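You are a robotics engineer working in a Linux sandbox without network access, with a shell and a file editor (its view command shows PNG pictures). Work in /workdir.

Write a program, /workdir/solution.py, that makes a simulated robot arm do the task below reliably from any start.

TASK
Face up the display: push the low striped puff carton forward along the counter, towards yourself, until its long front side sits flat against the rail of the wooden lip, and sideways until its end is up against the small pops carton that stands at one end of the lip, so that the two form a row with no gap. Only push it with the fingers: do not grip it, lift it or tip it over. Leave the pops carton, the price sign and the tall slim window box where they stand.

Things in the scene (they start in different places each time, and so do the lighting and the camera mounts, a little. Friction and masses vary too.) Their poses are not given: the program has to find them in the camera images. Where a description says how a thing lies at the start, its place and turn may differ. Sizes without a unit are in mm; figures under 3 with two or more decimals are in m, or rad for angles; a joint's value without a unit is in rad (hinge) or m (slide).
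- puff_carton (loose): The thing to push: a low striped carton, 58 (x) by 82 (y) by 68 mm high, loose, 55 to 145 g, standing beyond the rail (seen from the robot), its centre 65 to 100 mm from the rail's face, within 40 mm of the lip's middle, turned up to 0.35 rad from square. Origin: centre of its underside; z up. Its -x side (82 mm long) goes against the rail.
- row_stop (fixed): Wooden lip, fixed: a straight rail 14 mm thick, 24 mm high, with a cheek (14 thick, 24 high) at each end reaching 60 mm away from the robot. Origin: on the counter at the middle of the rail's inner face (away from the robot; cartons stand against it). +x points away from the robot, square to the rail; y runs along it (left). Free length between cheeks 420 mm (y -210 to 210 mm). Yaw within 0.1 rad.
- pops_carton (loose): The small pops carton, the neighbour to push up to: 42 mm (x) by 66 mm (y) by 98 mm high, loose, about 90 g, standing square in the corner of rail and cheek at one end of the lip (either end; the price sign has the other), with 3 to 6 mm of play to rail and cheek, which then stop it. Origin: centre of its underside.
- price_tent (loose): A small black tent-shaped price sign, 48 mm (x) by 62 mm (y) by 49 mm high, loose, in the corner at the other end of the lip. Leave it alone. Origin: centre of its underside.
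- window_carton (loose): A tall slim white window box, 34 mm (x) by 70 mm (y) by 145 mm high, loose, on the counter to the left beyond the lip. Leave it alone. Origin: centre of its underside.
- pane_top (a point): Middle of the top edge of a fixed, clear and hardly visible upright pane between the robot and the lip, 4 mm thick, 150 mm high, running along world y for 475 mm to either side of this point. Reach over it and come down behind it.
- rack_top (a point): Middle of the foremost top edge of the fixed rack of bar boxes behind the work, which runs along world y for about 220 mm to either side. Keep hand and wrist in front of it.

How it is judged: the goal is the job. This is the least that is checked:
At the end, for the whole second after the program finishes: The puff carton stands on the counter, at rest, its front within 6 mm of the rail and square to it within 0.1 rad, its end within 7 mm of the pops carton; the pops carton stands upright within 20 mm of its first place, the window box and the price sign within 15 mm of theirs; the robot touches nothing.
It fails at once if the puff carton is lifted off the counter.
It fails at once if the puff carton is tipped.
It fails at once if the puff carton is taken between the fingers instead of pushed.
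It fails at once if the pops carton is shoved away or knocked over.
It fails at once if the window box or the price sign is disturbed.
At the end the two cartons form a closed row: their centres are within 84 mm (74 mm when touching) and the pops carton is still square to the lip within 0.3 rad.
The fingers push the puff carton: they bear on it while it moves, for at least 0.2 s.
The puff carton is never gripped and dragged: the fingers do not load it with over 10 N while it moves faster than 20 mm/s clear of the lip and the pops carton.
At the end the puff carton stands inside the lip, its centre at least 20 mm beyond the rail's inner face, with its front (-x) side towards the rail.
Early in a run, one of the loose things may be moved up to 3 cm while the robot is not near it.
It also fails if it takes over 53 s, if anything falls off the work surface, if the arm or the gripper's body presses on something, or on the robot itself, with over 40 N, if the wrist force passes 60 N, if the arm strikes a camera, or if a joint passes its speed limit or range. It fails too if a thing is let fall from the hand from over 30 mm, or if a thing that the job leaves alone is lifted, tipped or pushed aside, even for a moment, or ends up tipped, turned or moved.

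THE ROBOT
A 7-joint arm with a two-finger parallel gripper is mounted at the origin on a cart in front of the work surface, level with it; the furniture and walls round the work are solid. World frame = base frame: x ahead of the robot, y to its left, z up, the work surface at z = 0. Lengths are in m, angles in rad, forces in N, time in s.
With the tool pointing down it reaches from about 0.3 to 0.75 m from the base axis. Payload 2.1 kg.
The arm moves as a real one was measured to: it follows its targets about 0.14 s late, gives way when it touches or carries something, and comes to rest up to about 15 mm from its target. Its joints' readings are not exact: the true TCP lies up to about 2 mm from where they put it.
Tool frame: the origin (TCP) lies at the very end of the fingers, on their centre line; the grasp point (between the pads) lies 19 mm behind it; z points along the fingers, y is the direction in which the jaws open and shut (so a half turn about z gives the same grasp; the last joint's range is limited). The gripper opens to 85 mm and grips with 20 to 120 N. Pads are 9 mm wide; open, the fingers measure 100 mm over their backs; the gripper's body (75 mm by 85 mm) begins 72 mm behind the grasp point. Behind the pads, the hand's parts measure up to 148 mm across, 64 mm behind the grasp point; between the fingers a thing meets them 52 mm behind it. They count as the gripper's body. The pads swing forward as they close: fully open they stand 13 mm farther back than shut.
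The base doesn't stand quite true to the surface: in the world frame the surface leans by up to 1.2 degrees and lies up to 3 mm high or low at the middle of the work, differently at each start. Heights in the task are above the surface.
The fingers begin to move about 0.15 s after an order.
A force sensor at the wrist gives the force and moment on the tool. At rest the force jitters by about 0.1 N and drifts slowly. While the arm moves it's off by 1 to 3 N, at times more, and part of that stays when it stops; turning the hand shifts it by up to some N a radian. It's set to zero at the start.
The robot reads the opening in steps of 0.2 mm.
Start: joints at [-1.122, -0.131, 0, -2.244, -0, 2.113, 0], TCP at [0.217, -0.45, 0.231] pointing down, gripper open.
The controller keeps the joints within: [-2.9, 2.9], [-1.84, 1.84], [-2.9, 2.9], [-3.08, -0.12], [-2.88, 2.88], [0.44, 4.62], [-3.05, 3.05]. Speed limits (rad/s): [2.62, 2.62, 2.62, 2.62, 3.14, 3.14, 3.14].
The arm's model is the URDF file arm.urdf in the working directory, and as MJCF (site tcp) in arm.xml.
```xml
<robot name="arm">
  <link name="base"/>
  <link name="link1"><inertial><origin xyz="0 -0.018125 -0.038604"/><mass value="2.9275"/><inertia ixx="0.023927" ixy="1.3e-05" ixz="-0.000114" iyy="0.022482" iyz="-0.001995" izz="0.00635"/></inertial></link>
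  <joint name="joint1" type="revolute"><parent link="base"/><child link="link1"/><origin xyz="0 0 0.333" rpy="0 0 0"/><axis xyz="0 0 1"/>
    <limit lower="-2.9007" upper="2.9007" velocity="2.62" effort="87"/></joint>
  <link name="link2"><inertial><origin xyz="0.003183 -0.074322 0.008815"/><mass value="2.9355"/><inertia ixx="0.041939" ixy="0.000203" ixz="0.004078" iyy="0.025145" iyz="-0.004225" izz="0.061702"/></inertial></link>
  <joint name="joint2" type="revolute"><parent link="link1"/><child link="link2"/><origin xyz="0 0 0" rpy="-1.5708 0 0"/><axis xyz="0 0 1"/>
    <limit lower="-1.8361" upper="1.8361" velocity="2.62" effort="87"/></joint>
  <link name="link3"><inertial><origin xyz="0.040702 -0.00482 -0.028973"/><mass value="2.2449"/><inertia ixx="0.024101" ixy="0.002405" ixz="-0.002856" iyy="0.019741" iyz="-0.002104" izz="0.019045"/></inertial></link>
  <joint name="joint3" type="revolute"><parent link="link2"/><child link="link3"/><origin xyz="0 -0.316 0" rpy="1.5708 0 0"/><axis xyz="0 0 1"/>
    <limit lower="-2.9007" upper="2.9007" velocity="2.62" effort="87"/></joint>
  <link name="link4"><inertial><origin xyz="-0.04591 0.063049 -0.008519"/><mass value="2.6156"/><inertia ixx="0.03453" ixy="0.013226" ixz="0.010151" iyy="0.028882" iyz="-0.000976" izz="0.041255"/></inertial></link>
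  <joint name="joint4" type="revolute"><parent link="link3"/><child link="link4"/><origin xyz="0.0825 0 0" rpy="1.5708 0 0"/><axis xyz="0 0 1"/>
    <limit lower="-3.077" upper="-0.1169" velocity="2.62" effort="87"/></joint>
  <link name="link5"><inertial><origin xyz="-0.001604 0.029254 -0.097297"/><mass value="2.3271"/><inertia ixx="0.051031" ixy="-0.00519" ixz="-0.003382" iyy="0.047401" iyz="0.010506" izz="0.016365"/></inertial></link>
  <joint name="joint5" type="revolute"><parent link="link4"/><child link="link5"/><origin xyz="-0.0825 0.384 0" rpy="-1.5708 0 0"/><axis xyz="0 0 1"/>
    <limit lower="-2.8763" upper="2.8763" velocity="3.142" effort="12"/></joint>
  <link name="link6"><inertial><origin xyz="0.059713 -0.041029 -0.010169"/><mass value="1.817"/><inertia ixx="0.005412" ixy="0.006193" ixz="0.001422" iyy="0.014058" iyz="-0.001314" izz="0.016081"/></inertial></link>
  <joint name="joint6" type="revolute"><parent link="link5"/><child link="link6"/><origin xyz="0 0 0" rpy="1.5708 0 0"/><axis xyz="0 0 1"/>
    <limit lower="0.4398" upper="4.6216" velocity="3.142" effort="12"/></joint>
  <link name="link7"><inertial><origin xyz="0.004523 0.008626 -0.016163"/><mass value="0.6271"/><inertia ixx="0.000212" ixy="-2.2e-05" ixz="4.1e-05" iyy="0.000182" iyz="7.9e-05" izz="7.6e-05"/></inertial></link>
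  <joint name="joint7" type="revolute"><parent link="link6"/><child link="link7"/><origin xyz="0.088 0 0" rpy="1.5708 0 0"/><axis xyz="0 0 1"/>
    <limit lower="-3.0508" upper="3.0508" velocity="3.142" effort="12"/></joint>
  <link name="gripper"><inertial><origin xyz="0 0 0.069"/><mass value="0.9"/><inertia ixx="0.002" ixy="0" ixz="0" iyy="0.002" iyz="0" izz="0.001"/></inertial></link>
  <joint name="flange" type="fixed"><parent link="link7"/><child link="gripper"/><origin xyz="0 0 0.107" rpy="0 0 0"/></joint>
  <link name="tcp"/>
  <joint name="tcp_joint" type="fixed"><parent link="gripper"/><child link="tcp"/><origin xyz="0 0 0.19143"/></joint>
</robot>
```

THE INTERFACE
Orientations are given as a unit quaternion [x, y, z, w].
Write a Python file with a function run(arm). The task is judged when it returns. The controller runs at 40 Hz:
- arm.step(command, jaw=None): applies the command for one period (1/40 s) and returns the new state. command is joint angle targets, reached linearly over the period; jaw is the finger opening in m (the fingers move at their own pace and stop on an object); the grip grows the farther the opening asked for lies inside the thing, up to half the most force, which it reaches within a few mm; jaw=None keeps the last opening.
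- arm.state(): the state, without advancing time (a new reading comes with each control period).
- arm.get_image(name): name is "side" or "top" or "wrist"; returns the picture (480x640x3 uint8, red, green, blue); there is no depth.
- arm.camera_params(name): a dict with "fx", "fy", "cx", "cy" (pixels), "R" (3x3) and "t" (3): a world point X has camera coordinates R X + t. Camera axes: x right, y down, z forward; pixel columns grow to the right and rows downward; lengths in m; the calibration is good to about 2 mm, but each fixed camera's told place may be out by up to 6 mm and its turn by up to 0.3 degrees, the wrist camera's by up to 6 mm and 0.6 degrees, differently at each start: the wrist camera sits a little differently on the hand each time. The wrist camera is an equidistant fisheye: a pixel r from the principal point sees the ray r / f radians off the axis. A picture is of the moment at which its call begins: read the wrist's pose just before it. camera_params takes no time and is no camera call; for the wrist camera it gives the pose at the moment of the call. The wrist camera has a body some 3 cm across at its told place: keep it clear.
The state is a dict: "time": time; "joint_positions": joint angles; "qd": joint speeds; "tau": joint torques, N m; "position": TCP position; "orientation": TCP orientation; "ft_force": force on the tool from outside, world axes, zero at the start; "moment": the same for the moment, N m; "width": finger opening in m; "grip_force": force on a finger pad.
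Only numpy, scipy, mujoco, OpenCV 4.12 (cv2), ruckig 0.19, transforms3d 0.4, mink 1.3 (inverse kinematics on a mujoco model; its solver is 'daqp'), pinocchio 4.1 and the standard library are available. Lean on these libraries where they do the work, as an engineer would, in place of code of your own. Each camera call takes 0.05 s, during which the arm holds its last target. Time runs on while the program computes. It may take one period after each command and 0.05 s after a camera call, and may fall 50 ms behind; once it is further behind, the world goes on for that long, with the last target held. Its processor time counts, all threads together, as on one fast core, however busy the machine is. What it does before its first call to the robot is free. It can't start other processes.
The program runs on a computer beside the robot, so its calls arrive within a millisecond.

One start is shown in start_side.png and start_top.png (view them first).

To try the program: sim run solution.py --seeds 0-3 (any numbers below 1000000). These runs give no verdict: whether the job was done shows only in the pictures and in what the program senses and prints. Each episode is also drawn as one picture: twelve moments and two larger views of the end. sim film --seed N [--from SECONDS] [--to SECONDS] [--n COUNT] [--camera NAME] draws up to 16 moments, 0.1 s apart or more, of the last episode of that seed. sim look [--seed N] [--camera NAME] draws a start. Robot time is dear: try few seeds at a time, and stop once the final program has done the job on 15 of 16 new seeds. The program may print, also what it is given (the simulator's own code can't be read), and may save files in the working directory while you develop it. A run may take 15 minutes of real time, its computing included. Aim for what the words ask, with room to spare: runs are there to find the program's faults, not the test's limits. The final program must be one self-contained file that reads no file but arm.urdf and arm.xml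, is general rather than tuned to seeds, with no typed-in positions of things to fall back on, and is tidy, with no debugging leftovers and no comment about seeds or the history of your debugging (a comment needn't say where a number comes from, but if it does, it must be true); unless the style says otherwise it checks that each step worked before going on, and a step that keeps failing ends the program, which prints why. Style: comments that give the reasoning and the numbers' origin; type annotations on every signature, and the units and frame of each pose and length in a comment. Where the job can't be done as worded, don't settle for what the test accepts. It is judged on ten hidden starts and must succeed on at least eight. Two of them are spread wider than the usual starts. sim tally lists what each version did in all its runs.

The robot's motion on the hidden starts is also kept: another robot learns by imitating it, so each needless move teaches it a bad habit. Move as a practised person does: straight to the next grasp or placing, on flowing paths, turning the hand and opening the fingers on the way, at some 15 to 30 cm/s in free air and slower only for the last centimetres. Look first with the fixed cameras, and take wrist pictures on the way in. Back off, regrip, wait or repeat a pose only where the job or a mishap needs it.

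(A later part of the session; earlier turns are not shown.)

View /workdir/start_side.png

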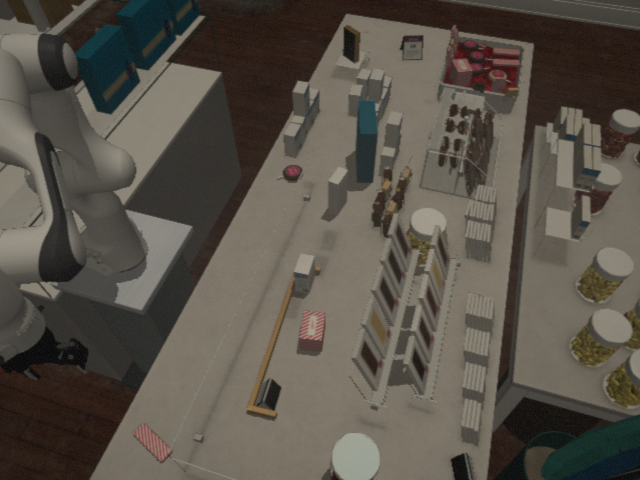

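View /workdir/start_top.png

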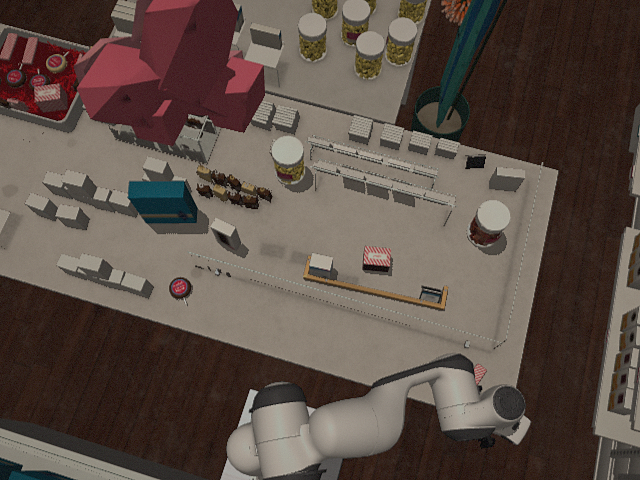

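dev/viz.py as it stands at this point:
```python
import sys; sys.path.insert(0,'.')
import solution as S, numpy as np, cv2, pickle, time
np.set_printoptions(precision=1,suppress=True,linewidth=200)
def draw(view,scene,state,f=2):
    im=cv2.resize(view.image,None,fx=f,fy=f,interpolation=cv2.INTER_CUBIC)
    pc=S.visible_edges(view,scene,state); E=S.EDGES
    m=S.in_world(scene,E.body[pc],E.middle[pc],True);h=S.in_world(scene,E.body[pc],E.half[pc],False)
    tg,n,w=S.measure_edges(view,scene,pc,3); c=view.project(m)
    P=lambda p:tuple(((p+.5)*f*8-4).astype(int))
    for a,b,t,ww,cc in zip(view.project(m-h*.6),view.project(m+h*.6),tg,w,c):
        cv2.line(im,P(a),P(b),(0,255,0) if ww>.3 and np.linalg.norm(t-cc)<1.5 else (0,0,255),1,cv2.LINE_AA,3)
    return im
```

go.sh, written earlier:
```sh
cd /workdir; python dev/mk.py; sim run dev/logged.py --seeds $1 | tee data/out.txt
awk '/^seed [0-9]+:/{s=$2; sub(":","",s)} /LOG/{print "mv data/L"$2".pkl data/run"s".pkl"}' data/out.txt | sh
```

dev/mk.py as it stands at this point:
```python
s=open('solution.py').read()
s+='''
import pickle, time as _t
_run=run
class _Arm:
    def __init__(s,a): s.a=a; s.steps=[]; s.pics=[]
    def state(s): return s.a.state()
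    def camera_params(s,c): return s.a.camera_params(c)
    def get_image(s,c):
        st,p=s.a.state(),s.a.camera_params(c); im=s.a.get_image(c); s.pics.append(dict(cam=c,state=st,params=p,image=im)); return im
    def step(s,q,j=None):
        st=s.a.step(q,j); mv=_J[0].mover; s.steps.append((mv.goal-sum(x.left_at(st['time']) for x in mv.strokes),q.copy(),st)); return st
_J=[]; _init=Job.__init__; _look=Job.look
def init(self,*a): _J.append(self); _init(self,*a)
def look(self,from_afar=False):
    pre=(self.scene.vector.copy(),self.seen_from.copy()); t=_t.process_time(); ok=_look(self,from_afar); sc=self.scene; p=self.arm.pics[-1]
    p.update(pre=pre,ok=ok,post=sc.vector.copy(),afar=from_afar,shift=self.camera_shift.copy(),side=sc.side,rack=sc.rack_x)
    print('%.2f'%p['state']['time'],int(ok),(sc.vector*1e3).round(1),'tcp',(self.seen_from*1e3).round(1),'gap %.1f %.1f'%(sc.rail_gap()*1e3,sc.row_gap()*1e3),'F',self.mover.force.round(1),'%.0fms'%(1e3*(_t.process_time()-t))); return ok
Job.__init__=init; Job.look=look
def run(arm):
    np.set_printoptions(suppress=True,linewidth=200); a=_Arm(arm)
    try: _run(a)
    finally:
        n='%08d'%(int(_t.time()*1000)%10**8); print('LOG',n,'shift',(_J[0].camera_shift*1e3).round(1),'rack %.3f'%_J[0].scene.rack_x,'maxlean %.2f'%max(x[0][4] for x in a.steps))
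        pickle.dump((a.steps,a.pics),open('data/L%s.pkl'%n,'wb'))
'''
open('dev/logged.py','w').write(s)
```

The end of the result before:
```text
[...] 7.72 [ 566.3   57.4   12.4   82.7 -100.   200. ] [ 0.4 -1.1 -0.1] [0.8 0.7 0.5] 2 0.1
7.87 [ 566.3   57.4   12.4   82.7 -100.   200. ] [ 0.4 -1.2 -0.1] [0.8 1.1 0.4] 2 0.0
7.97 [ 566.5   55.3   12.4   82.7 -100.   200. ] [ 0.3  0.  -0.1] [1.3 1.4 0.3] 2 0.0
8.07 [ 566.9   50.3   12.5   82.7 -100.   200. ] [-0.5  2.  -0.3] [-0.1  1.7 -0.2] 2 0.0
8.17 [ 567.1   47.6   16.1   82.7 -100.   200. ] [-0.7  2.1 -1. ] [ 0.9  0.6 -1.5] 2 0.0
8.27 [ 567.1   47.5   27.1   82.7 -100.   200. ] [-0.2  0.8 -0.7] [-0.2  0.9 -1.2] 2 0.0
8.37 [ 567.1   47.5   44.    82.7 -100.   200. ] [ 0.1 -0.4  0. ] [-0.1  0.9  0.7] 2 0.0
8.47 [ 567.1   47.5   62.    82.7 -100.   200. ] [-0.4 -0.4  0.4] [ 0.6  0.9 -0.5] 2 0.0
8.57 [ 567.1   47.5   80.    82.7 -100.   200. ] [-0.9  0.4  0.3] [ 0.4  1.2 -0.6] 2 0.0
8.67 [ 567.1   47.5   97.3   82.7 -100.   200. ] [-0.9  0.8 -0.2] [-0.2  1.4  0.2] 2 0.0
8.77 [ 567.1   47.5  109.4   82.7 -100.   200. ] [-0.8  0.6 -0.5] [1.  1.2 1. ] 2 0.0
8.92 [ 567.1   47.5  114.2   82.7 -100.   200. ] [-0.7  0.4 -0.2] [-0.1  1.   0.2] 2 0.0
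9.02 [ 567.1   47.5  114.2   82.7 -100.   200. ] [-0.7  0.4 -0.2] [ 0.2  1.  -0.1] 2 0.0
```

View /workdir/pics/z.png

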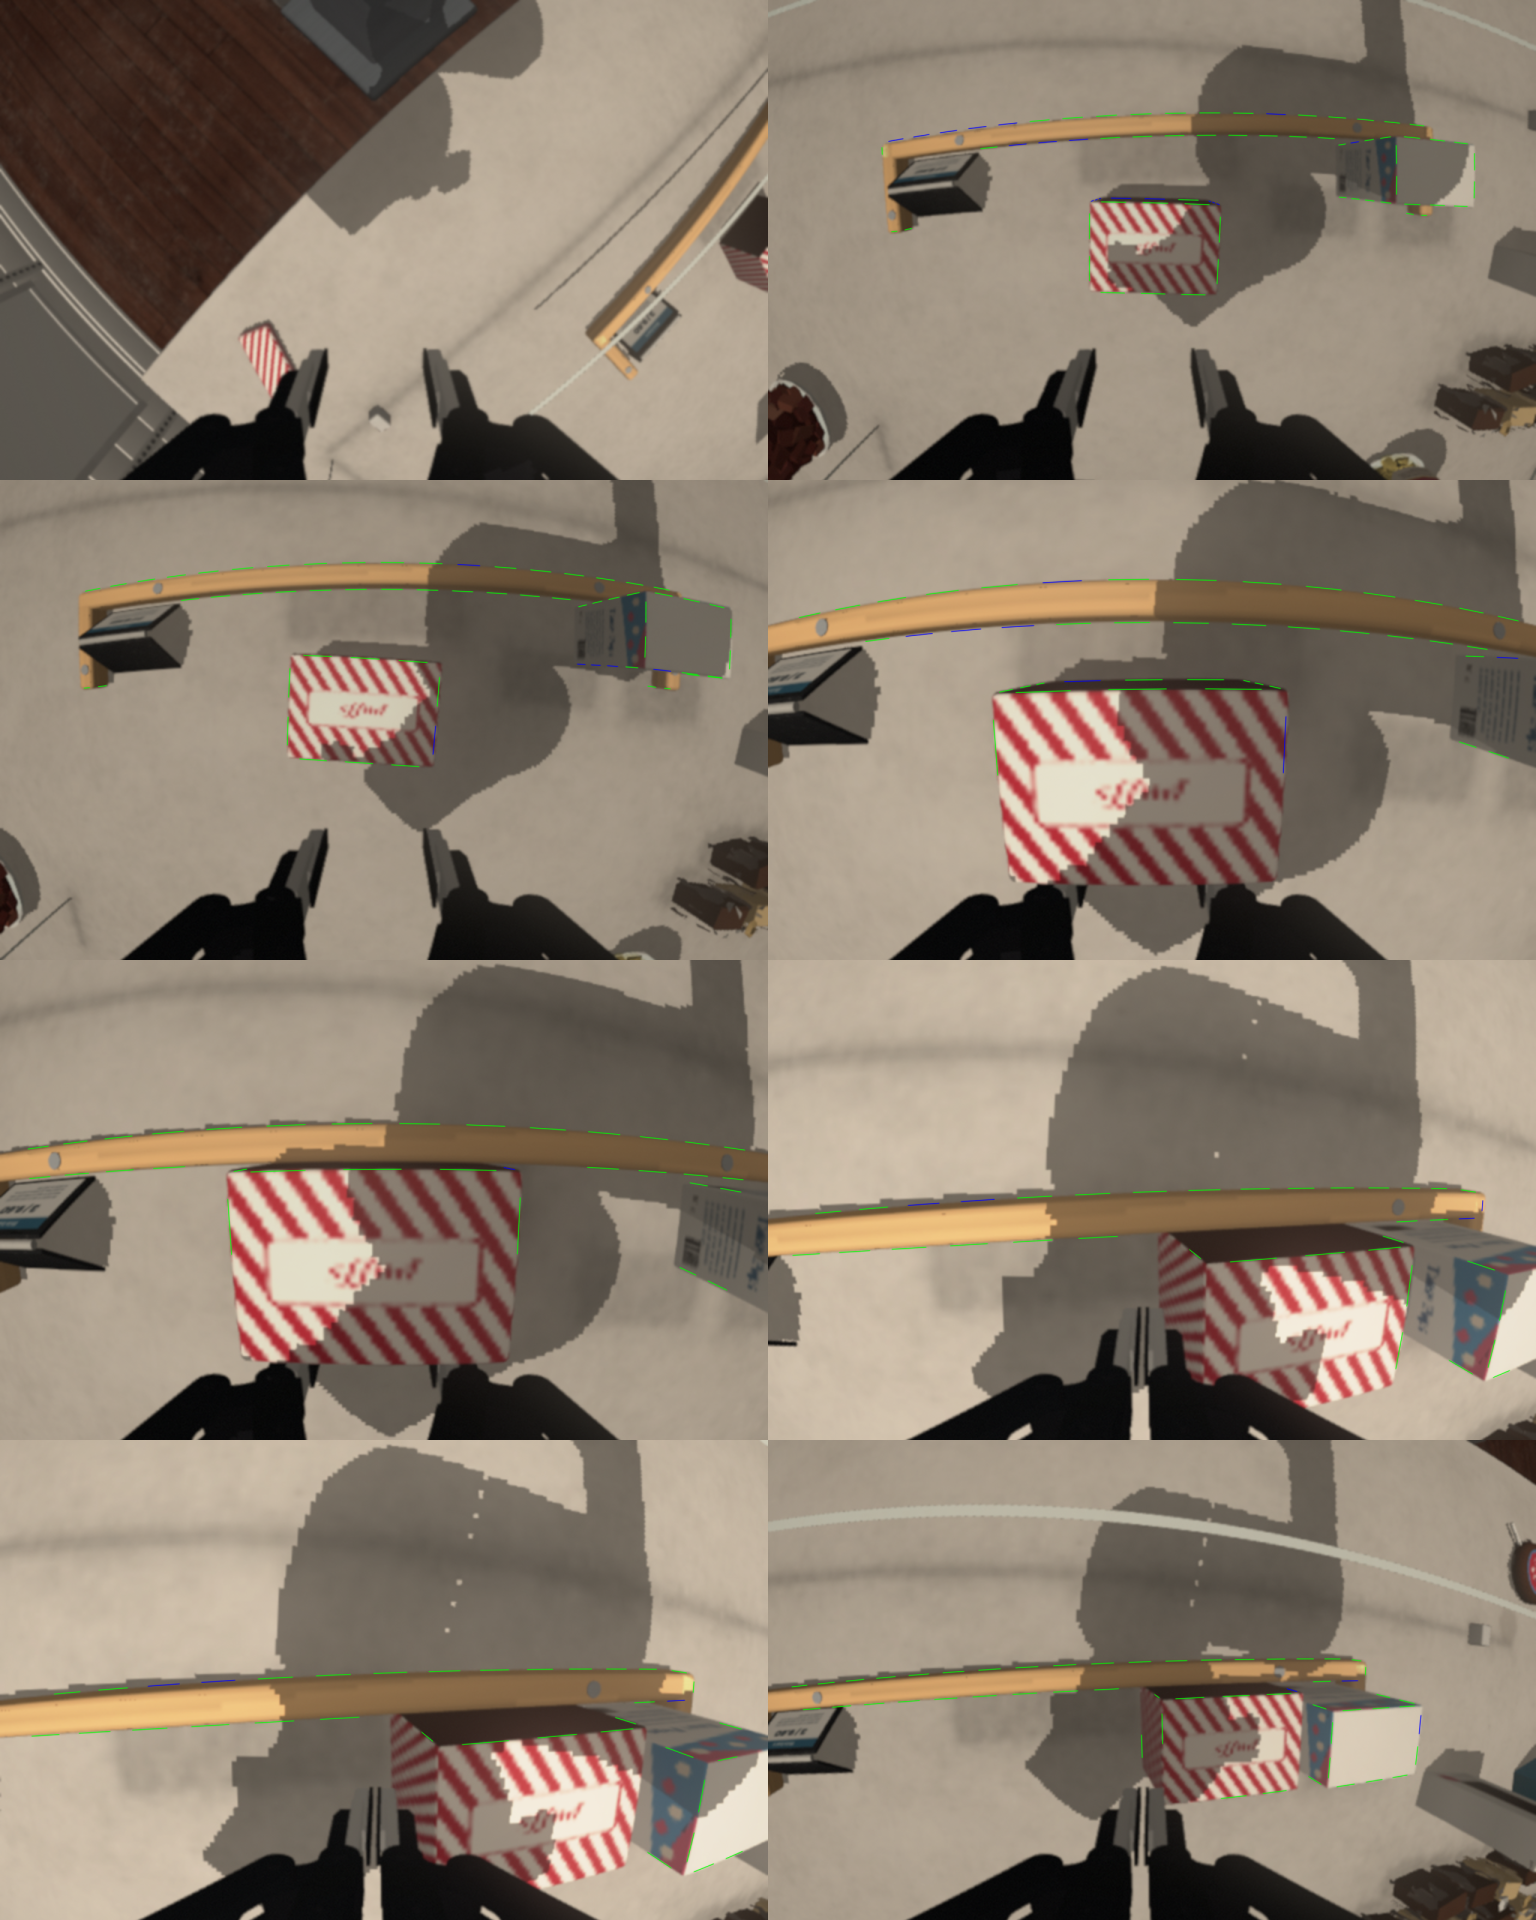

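```bash
cd /workdir; python - <<'E'
s=open('dev/mk.py').read()
s=s.replace("open('dev/logged.py','w').write(s)","import os\nif os.environ.get('EXTRA'): s+=open(os.environ['EXTRA']).read()\nopen('dev/logged.py','w').write(s)")
open('dev/mk.py','w').write(s)
E
cat > dev/x1.py <<'E'
_cg=Job.close_gap
def cg(self,at_rail,d):
    while at_rail and self.mover.time_left()>0.55:
        self.mover.follow(self.mover.time_left()-0.12); self.look()
    _cg(self,at_rail,d)
    if not at_rail:
        for i in range(4):
            self.mover.go(self.mover.goal+np.r_[d*0.002,0,0,0],0.02); self.mover.follow(-0.1); self.look()
Job.close_gap=cg
E
EXTRA=dev/x1.py sh dev/go.sh 8,2,7
```

```text
seed 8: ran (10.17 s, 0.05 s of it while the program computed)
  peaks (forces smoothed over 0.04 s; joint_speed as a share of its limit): {'wrist_N': 2.17, 'joint_speed': 0.38}
  printed:
    2.65 1 [ 602.   -54.9   68.4   -5.1    0.7    1.   102.4   -3.4 -120.2   28.6 -168.8    7.8] tcp [151.8 -18.5 172.2] gap 73.4 91.5 F [ 1.4  0.8 -0.3] 66ms
    2.85 1 [ 606.6  -55.5   53.5   -5.4    0.9    1.1   97.3   -1.5 -101.5   24.1 -139.     9.4] tcp [163.3  -4.9 135.6] gap 68.3 63.5 F [ 1.5  0.2 -0.8] 73ms
    3.73 1 [ 605.   -55.8   52.    -2.5   -0.3    1.5   98.4   -3.  -100.4   23.9 -139.     9.8] tcp [171.   -4.1  33.9] gap 69.4 62.0 F [ 1.3  0.2 -0.7] 58ms
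    3.92 1 [ 604.3  -56.1   50.6   -2.6   -1.1    1.9   98.9   -2.6  -99.5   23.8 -139.1   10.1] tcp [159.5  -2.4  29.5] gap 69.9 62.5 F [ 2.2  0.  -0.6] 24ms
    4.12 1 [ 605.1  -55.9   42.3   -2.8   -2.     2.2   88.5   -5.5  -10.2   23.4 -139.1   11.3] tcp [141.7  -3.   27.7] gap 59.5 59.6 F [ 1.1  0.5 -0.1] 25ms
    4.33 1 [ 605.8  -55.8   44.2   -3.    -2.1    2.6   74.9   -6.1    4.8   21.9 -139.1   16.5] tcp [124.6  -3.3  25.7] gap 45.9 59.0 F [1.6 0.2 0.4] 23ms
    4.53 1 [ 605.8  -55.7   44.9   -3.5   -2.7    2.9   62.9   -5.8    2.7   22.5 -139.1   14.2] tcp [109.5  -3.1  22.9] gap 33.9 59.2 F [1.4 0.1 0.4] 26ms
    4.70 1 [ 605.7  -56.3   44.2   -3.2   -2.6    2.9   51.4   -5.4    3.6   21.7 -139.2   17.2] tcp [95.2 -2.8 19.8] gap 22.4 59.8 F [1.6 0.8 0.6] 47ms
    5.25 1 [ 606.5  -59.5   44.3   -2.9    0.2    2.9   30.6   -2.7    2.4   18.8 -139.8   27.6] tcp [71.  -0.  15.2] gap 1.6 63.0 F [1.2 0.3 0.1] 26ms
    7.08 1 [ 606.2  -56.3   44.8   -6.5    1.9    3.6   30.1  -52.4  -10.9   17.4 -139.8   30.6] tcp [39.2  1.9 19.5] gap 1.1 13.4 F [ 1.8  1.2 -0.2] 22ms
    7.38 0 [ 606.2  -56.3   44.8   -6.5    1.9    3.6   30.1  -52.4  -10.9   17.4 -139.8   30.6] tcp [39.2  1.9 19.5] gap 1.1 13.4 F [ 1.4  0.1 -0.4] 22ms
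    7.45 0 [ 606.2  -56.3   44.8   -6.5    1.9    3.6   30.1  -52.4  -10.9   17.4 -139.8   30.6] tcp [39.2  1.9 19.5] gap 1.1 13.4 F [ 1.3  0.2 -0.3] 29ms
    7.53 0 [ 606.2  -56.3   44.8   -6.5    1.9    3.6   30.1  -52.4  -10.9   17.4 -139.8   30.6] tcp [39.2  1.9 19.5] gap 1.1 13.4 F [ 1.2  0.1 -0.1] 33ms
    Stopped: the wrist camera does not find the puff carton.
    LOG 16774847 shift [-1.2 -2.1  2. ] rack 0.772 maxlean 0.50
seed 2: ran (10.77 s, 0.05 s of it while the program computed)
  peaks (forces smoothed over 0.04 s; joint_speed as a share of its limit): {'wrist_N': 2.29, 'joint_speed': 0.3}
  printed:
    2.52 1 [ 583.4  -75.1  -89.3   -7.     0.6    2.6   87.    13.2 -319.6   24.7 -178.3   -5.4] tcp [148.3  -6.7 174. ] gap 58.0 117.4 F [0.6 0.7 0.8] 72ms
    2.73 1 [ 581.7  -77.7  -96.8   -7.1    0.8    2.5   87.9   15.7 -312.4   23.9 -148.7    3.3] tcp [163.5   9.  137.3] gap 58.9 90.4 F [ 0.2  0.6 -1.1] 72ms
    3.60 1 [ 581.5  -77.5  -96.8   -5.8   -0.     3.8   88.2   14.2 -314.1   23.9 -148.7    3.3] tcp [161.6   7.2  27.1] gap 59.2 88.9 F [ 0.2  0.2 -0.6] 53ms
    3.80 1 [ 580.4  -79.3  -96.1   -6.4   -0.2    4.9   89.    16.4 -314.7   23.9 -149.1    3.5] tcp [149.2   9.1  23.7] gap 60.0 91.4 F [-0.1  0.5  0.6] 26ms
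    4.00 1 [ 580.8  -82.5  -91.7   -6.6   -0.2    6.1   82.3   18.1 -258.6   22.4 -149.7    7.6] tcp [132.4  11.7  23.6] gap 53.3 93.8 F [0.7 0.8 0.2] 27ms
    4.20 1 [ 581.5  -83.5  -92.1   -7.4   -0.1    6.7   71.2   16.6 -170.    21.  -150.    11.8] tcp [115.7  12.9  22.8] gap 42.2 92.6 F [-0.2  0.4  0.8] 21ms
    4.53 1 [ 580.8  -85.   -91.9   -7.6   -0.2    6.7   53.9   13.6   -9.2   20.7 -150.4   12.3] tcp [90.  14.2 19.2] gap 24.9 90.0 F [-0.3  0.8  1.1] 27ms
    5.12 1 [ 580.9  -87.7  -94.6   -6.7    0.1    6.7   29.2   15.8    2.3   20.  -151.    13.2] tcp [64.4 16.6 15.4] gap 0.2 92.9 F [ 1.1  0.3 -0.5] 23ms
    7.30 1 [ 580.8  -93.3  -95.2   -8.7    1.2    6.6   29.1  -50.2   -2.2   19.8 -152.2   12.2] tcp [37.8  1.5 17.9] gap 0.1 28.1 F [0.6 0.3 0.5] 24ms
    7.97 0 [ 580.8  -93.3  -95.2   -8.7    1.2    6.6   29.1  -50.2   -2.2   19.8 -152.2   12.2] tcp [37.8  1.5 17.9] gap 0.1 28.1 F [ 0.3  0.1 -0.2] 41ms
    8.05 0 [ 580.8  -93.3  -95.2   -8.7    1.2    6.6   29.1  -50.2   -2.2   19.8 -152.2   12.2] tcp [37.8  1.5 17.9] gap 0.1 28.1 F [ 0.3  0.2 -0.1] 34ms
    8.12 0 [ 580.8  -93.3  -95.2   -8.7    1.2    6.6   29.1  -50.2   -2.2   19.8 -152.2   12.2] tcp [37.8  1.5 17.9] gap 0.1 28.1 F [ 0.4  0.3 -0.1] 25ms
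    Stopped: the wrist camera does not find the puff carton.
    LOG 16767724 shift [-3.6  0.6  1.7] rack 0.773 maxlean 0.32
seed 7: ran (10.46 s, 0.28 s of it while the program computed)
  peaks (forces smoothed over 0.04 s; joint_speed as a share of its limit): {'wrist_N': 2.22, 'joint_speed': 0.39}
  printed:
    2.95 1 [518.9 146.8 -52.9  -3.9  -3.3   2.8  75.3  30.  215.2  25.  176.9   9. ] tcp [129.1  24.  171.1] gap 46.3 72.9 F [-0.1  0.7  0.5] 62ms
    3.15 1 [518.1 145.2 -50.3  -5.4  -6.7   7.1  76.3  31.8 218.8  25.3 179.2  -2.9] tcp [138.8  41.3 136.5] gap 47.3 73.4 F [ 0.2  0.2 -0.4] 58ms
    4.12 1 [517.9 145.  -53.2   0.   -5.3   8.   76.   30.3 219.8  25.3 179.2  -3. ] tcp [131.3  38.5  10.9] gap 47.0 74.9 F [-0.1 -0.  -1. ] 59ms
    4.33 1 [518.3 141.8 -60.1  -0.5  -5.2   7.7  75.6  34.2 220.2  26.5 178.4   3.4] tcp [118.1  41.8   9.9] gap 46.6 70.2 F [-0.3 -0.  -0. ] 23ms
    4.65 1 [517.9 141.9 -56.8  -6.   -6.6   7.4  54.3  34.9  15.8  26.2 178.5   2.4] tcp [90.8 42.  16.8] gap 25.3 69.6 F [-0.6  0.6 -0.1] 26ms
    5.22 1 [518.7 141.  -58.   -5.1  -5.6   7.7  28.8  39.    2.   24.9 178.3  -5.2] tcp [65.4 42.2 16. ] gap -0.2 65.3 F [ 1.1 -0.2  0.3] 19ms
    7.08 1 [520.7 145.6 -63.4  -7.7  -2.3   7.7  29.6  88.5  -5.2  25.4 179.   -0.3] tcp [36.3 28.7 18.6] gap 0.6 16.5 F [-0.5 -0.2  0.5] 25ms
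    7.42 0 [520.7 145.6 -63.4  -7.7  -2.3   7.7  29.6  88.5  -5.2  25.4 179.   -0.3] tcp [36.3 28.7 18.6] gap 0.6 16.5 F [-0.1  0.5  0.3] 24ms
    7.50 0 [520.7 145.6 -63.4  -7.7  -2.3   7.7  29.6  88.5  -5.2  25.4 179.   -0.3] tcp [36.3 28.7 18.6] gap 0.6 16.5 F [-0.3  0.4  0.3] 35ms
    7.58 0 [520.7 145.6 -63.4  -7.7  -2.3   7.7  29.6  88.5  -5.2  25.4 179.   -0.3] tcp [36.3 28.7 18.6] gap 0.6 16.5 F [-0.3  0.4  0.4] 22ms
    Stopped: the wrist camera does not find the puff carton.
    LOG 16760988 shift [-0.  -1.9  2.9] rack 0.771 maxlean 0.00
seed 2 drawn, picture: /workdir/pics/film_18_2.png
seed 7 drawn, picture: /workdir/pics/film_18_7.png
seed 8 drawn, picture: /workdir/pics/film_18_8.png
3 run
```

```bash
cd /workdir; cat > dev/show2.py <<'E'
from viz import *
ims=[]
for a in sys.argv[1:]:
  s,ks=a.split(':'); st,pics=pickle.load(open(f'data/run{s}.pkl','rb')); pics=[p for p in pics if 'post' in p]
  for k in ks.split(','):
    p=pics[int(k)]; v=S.View(p['image'],p['params'],True)
    v.centre+=S.Rotation.from_quat(p['state']['orientation']).apply(p['shift']); im=draw(v,S.Scene(p['post'],p['side']),p['state'])
    ims.append(cv2.resize(im[:800],None,fx=.6,fy=.6,interpolation=cv2.INTER_AREA))
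if len(ims)%2: ims.append(ims[0]*0)
cv2.imwrite('pics/z.png',np.vstack([np.hstack(ims[i:i+2]) for i in range(0,len(ims),2)])[...,::-1])
E
python dev/show2.py 8:0,1,5,10 2:1,9 7:1,7
```

View /workdir/pics/z.png

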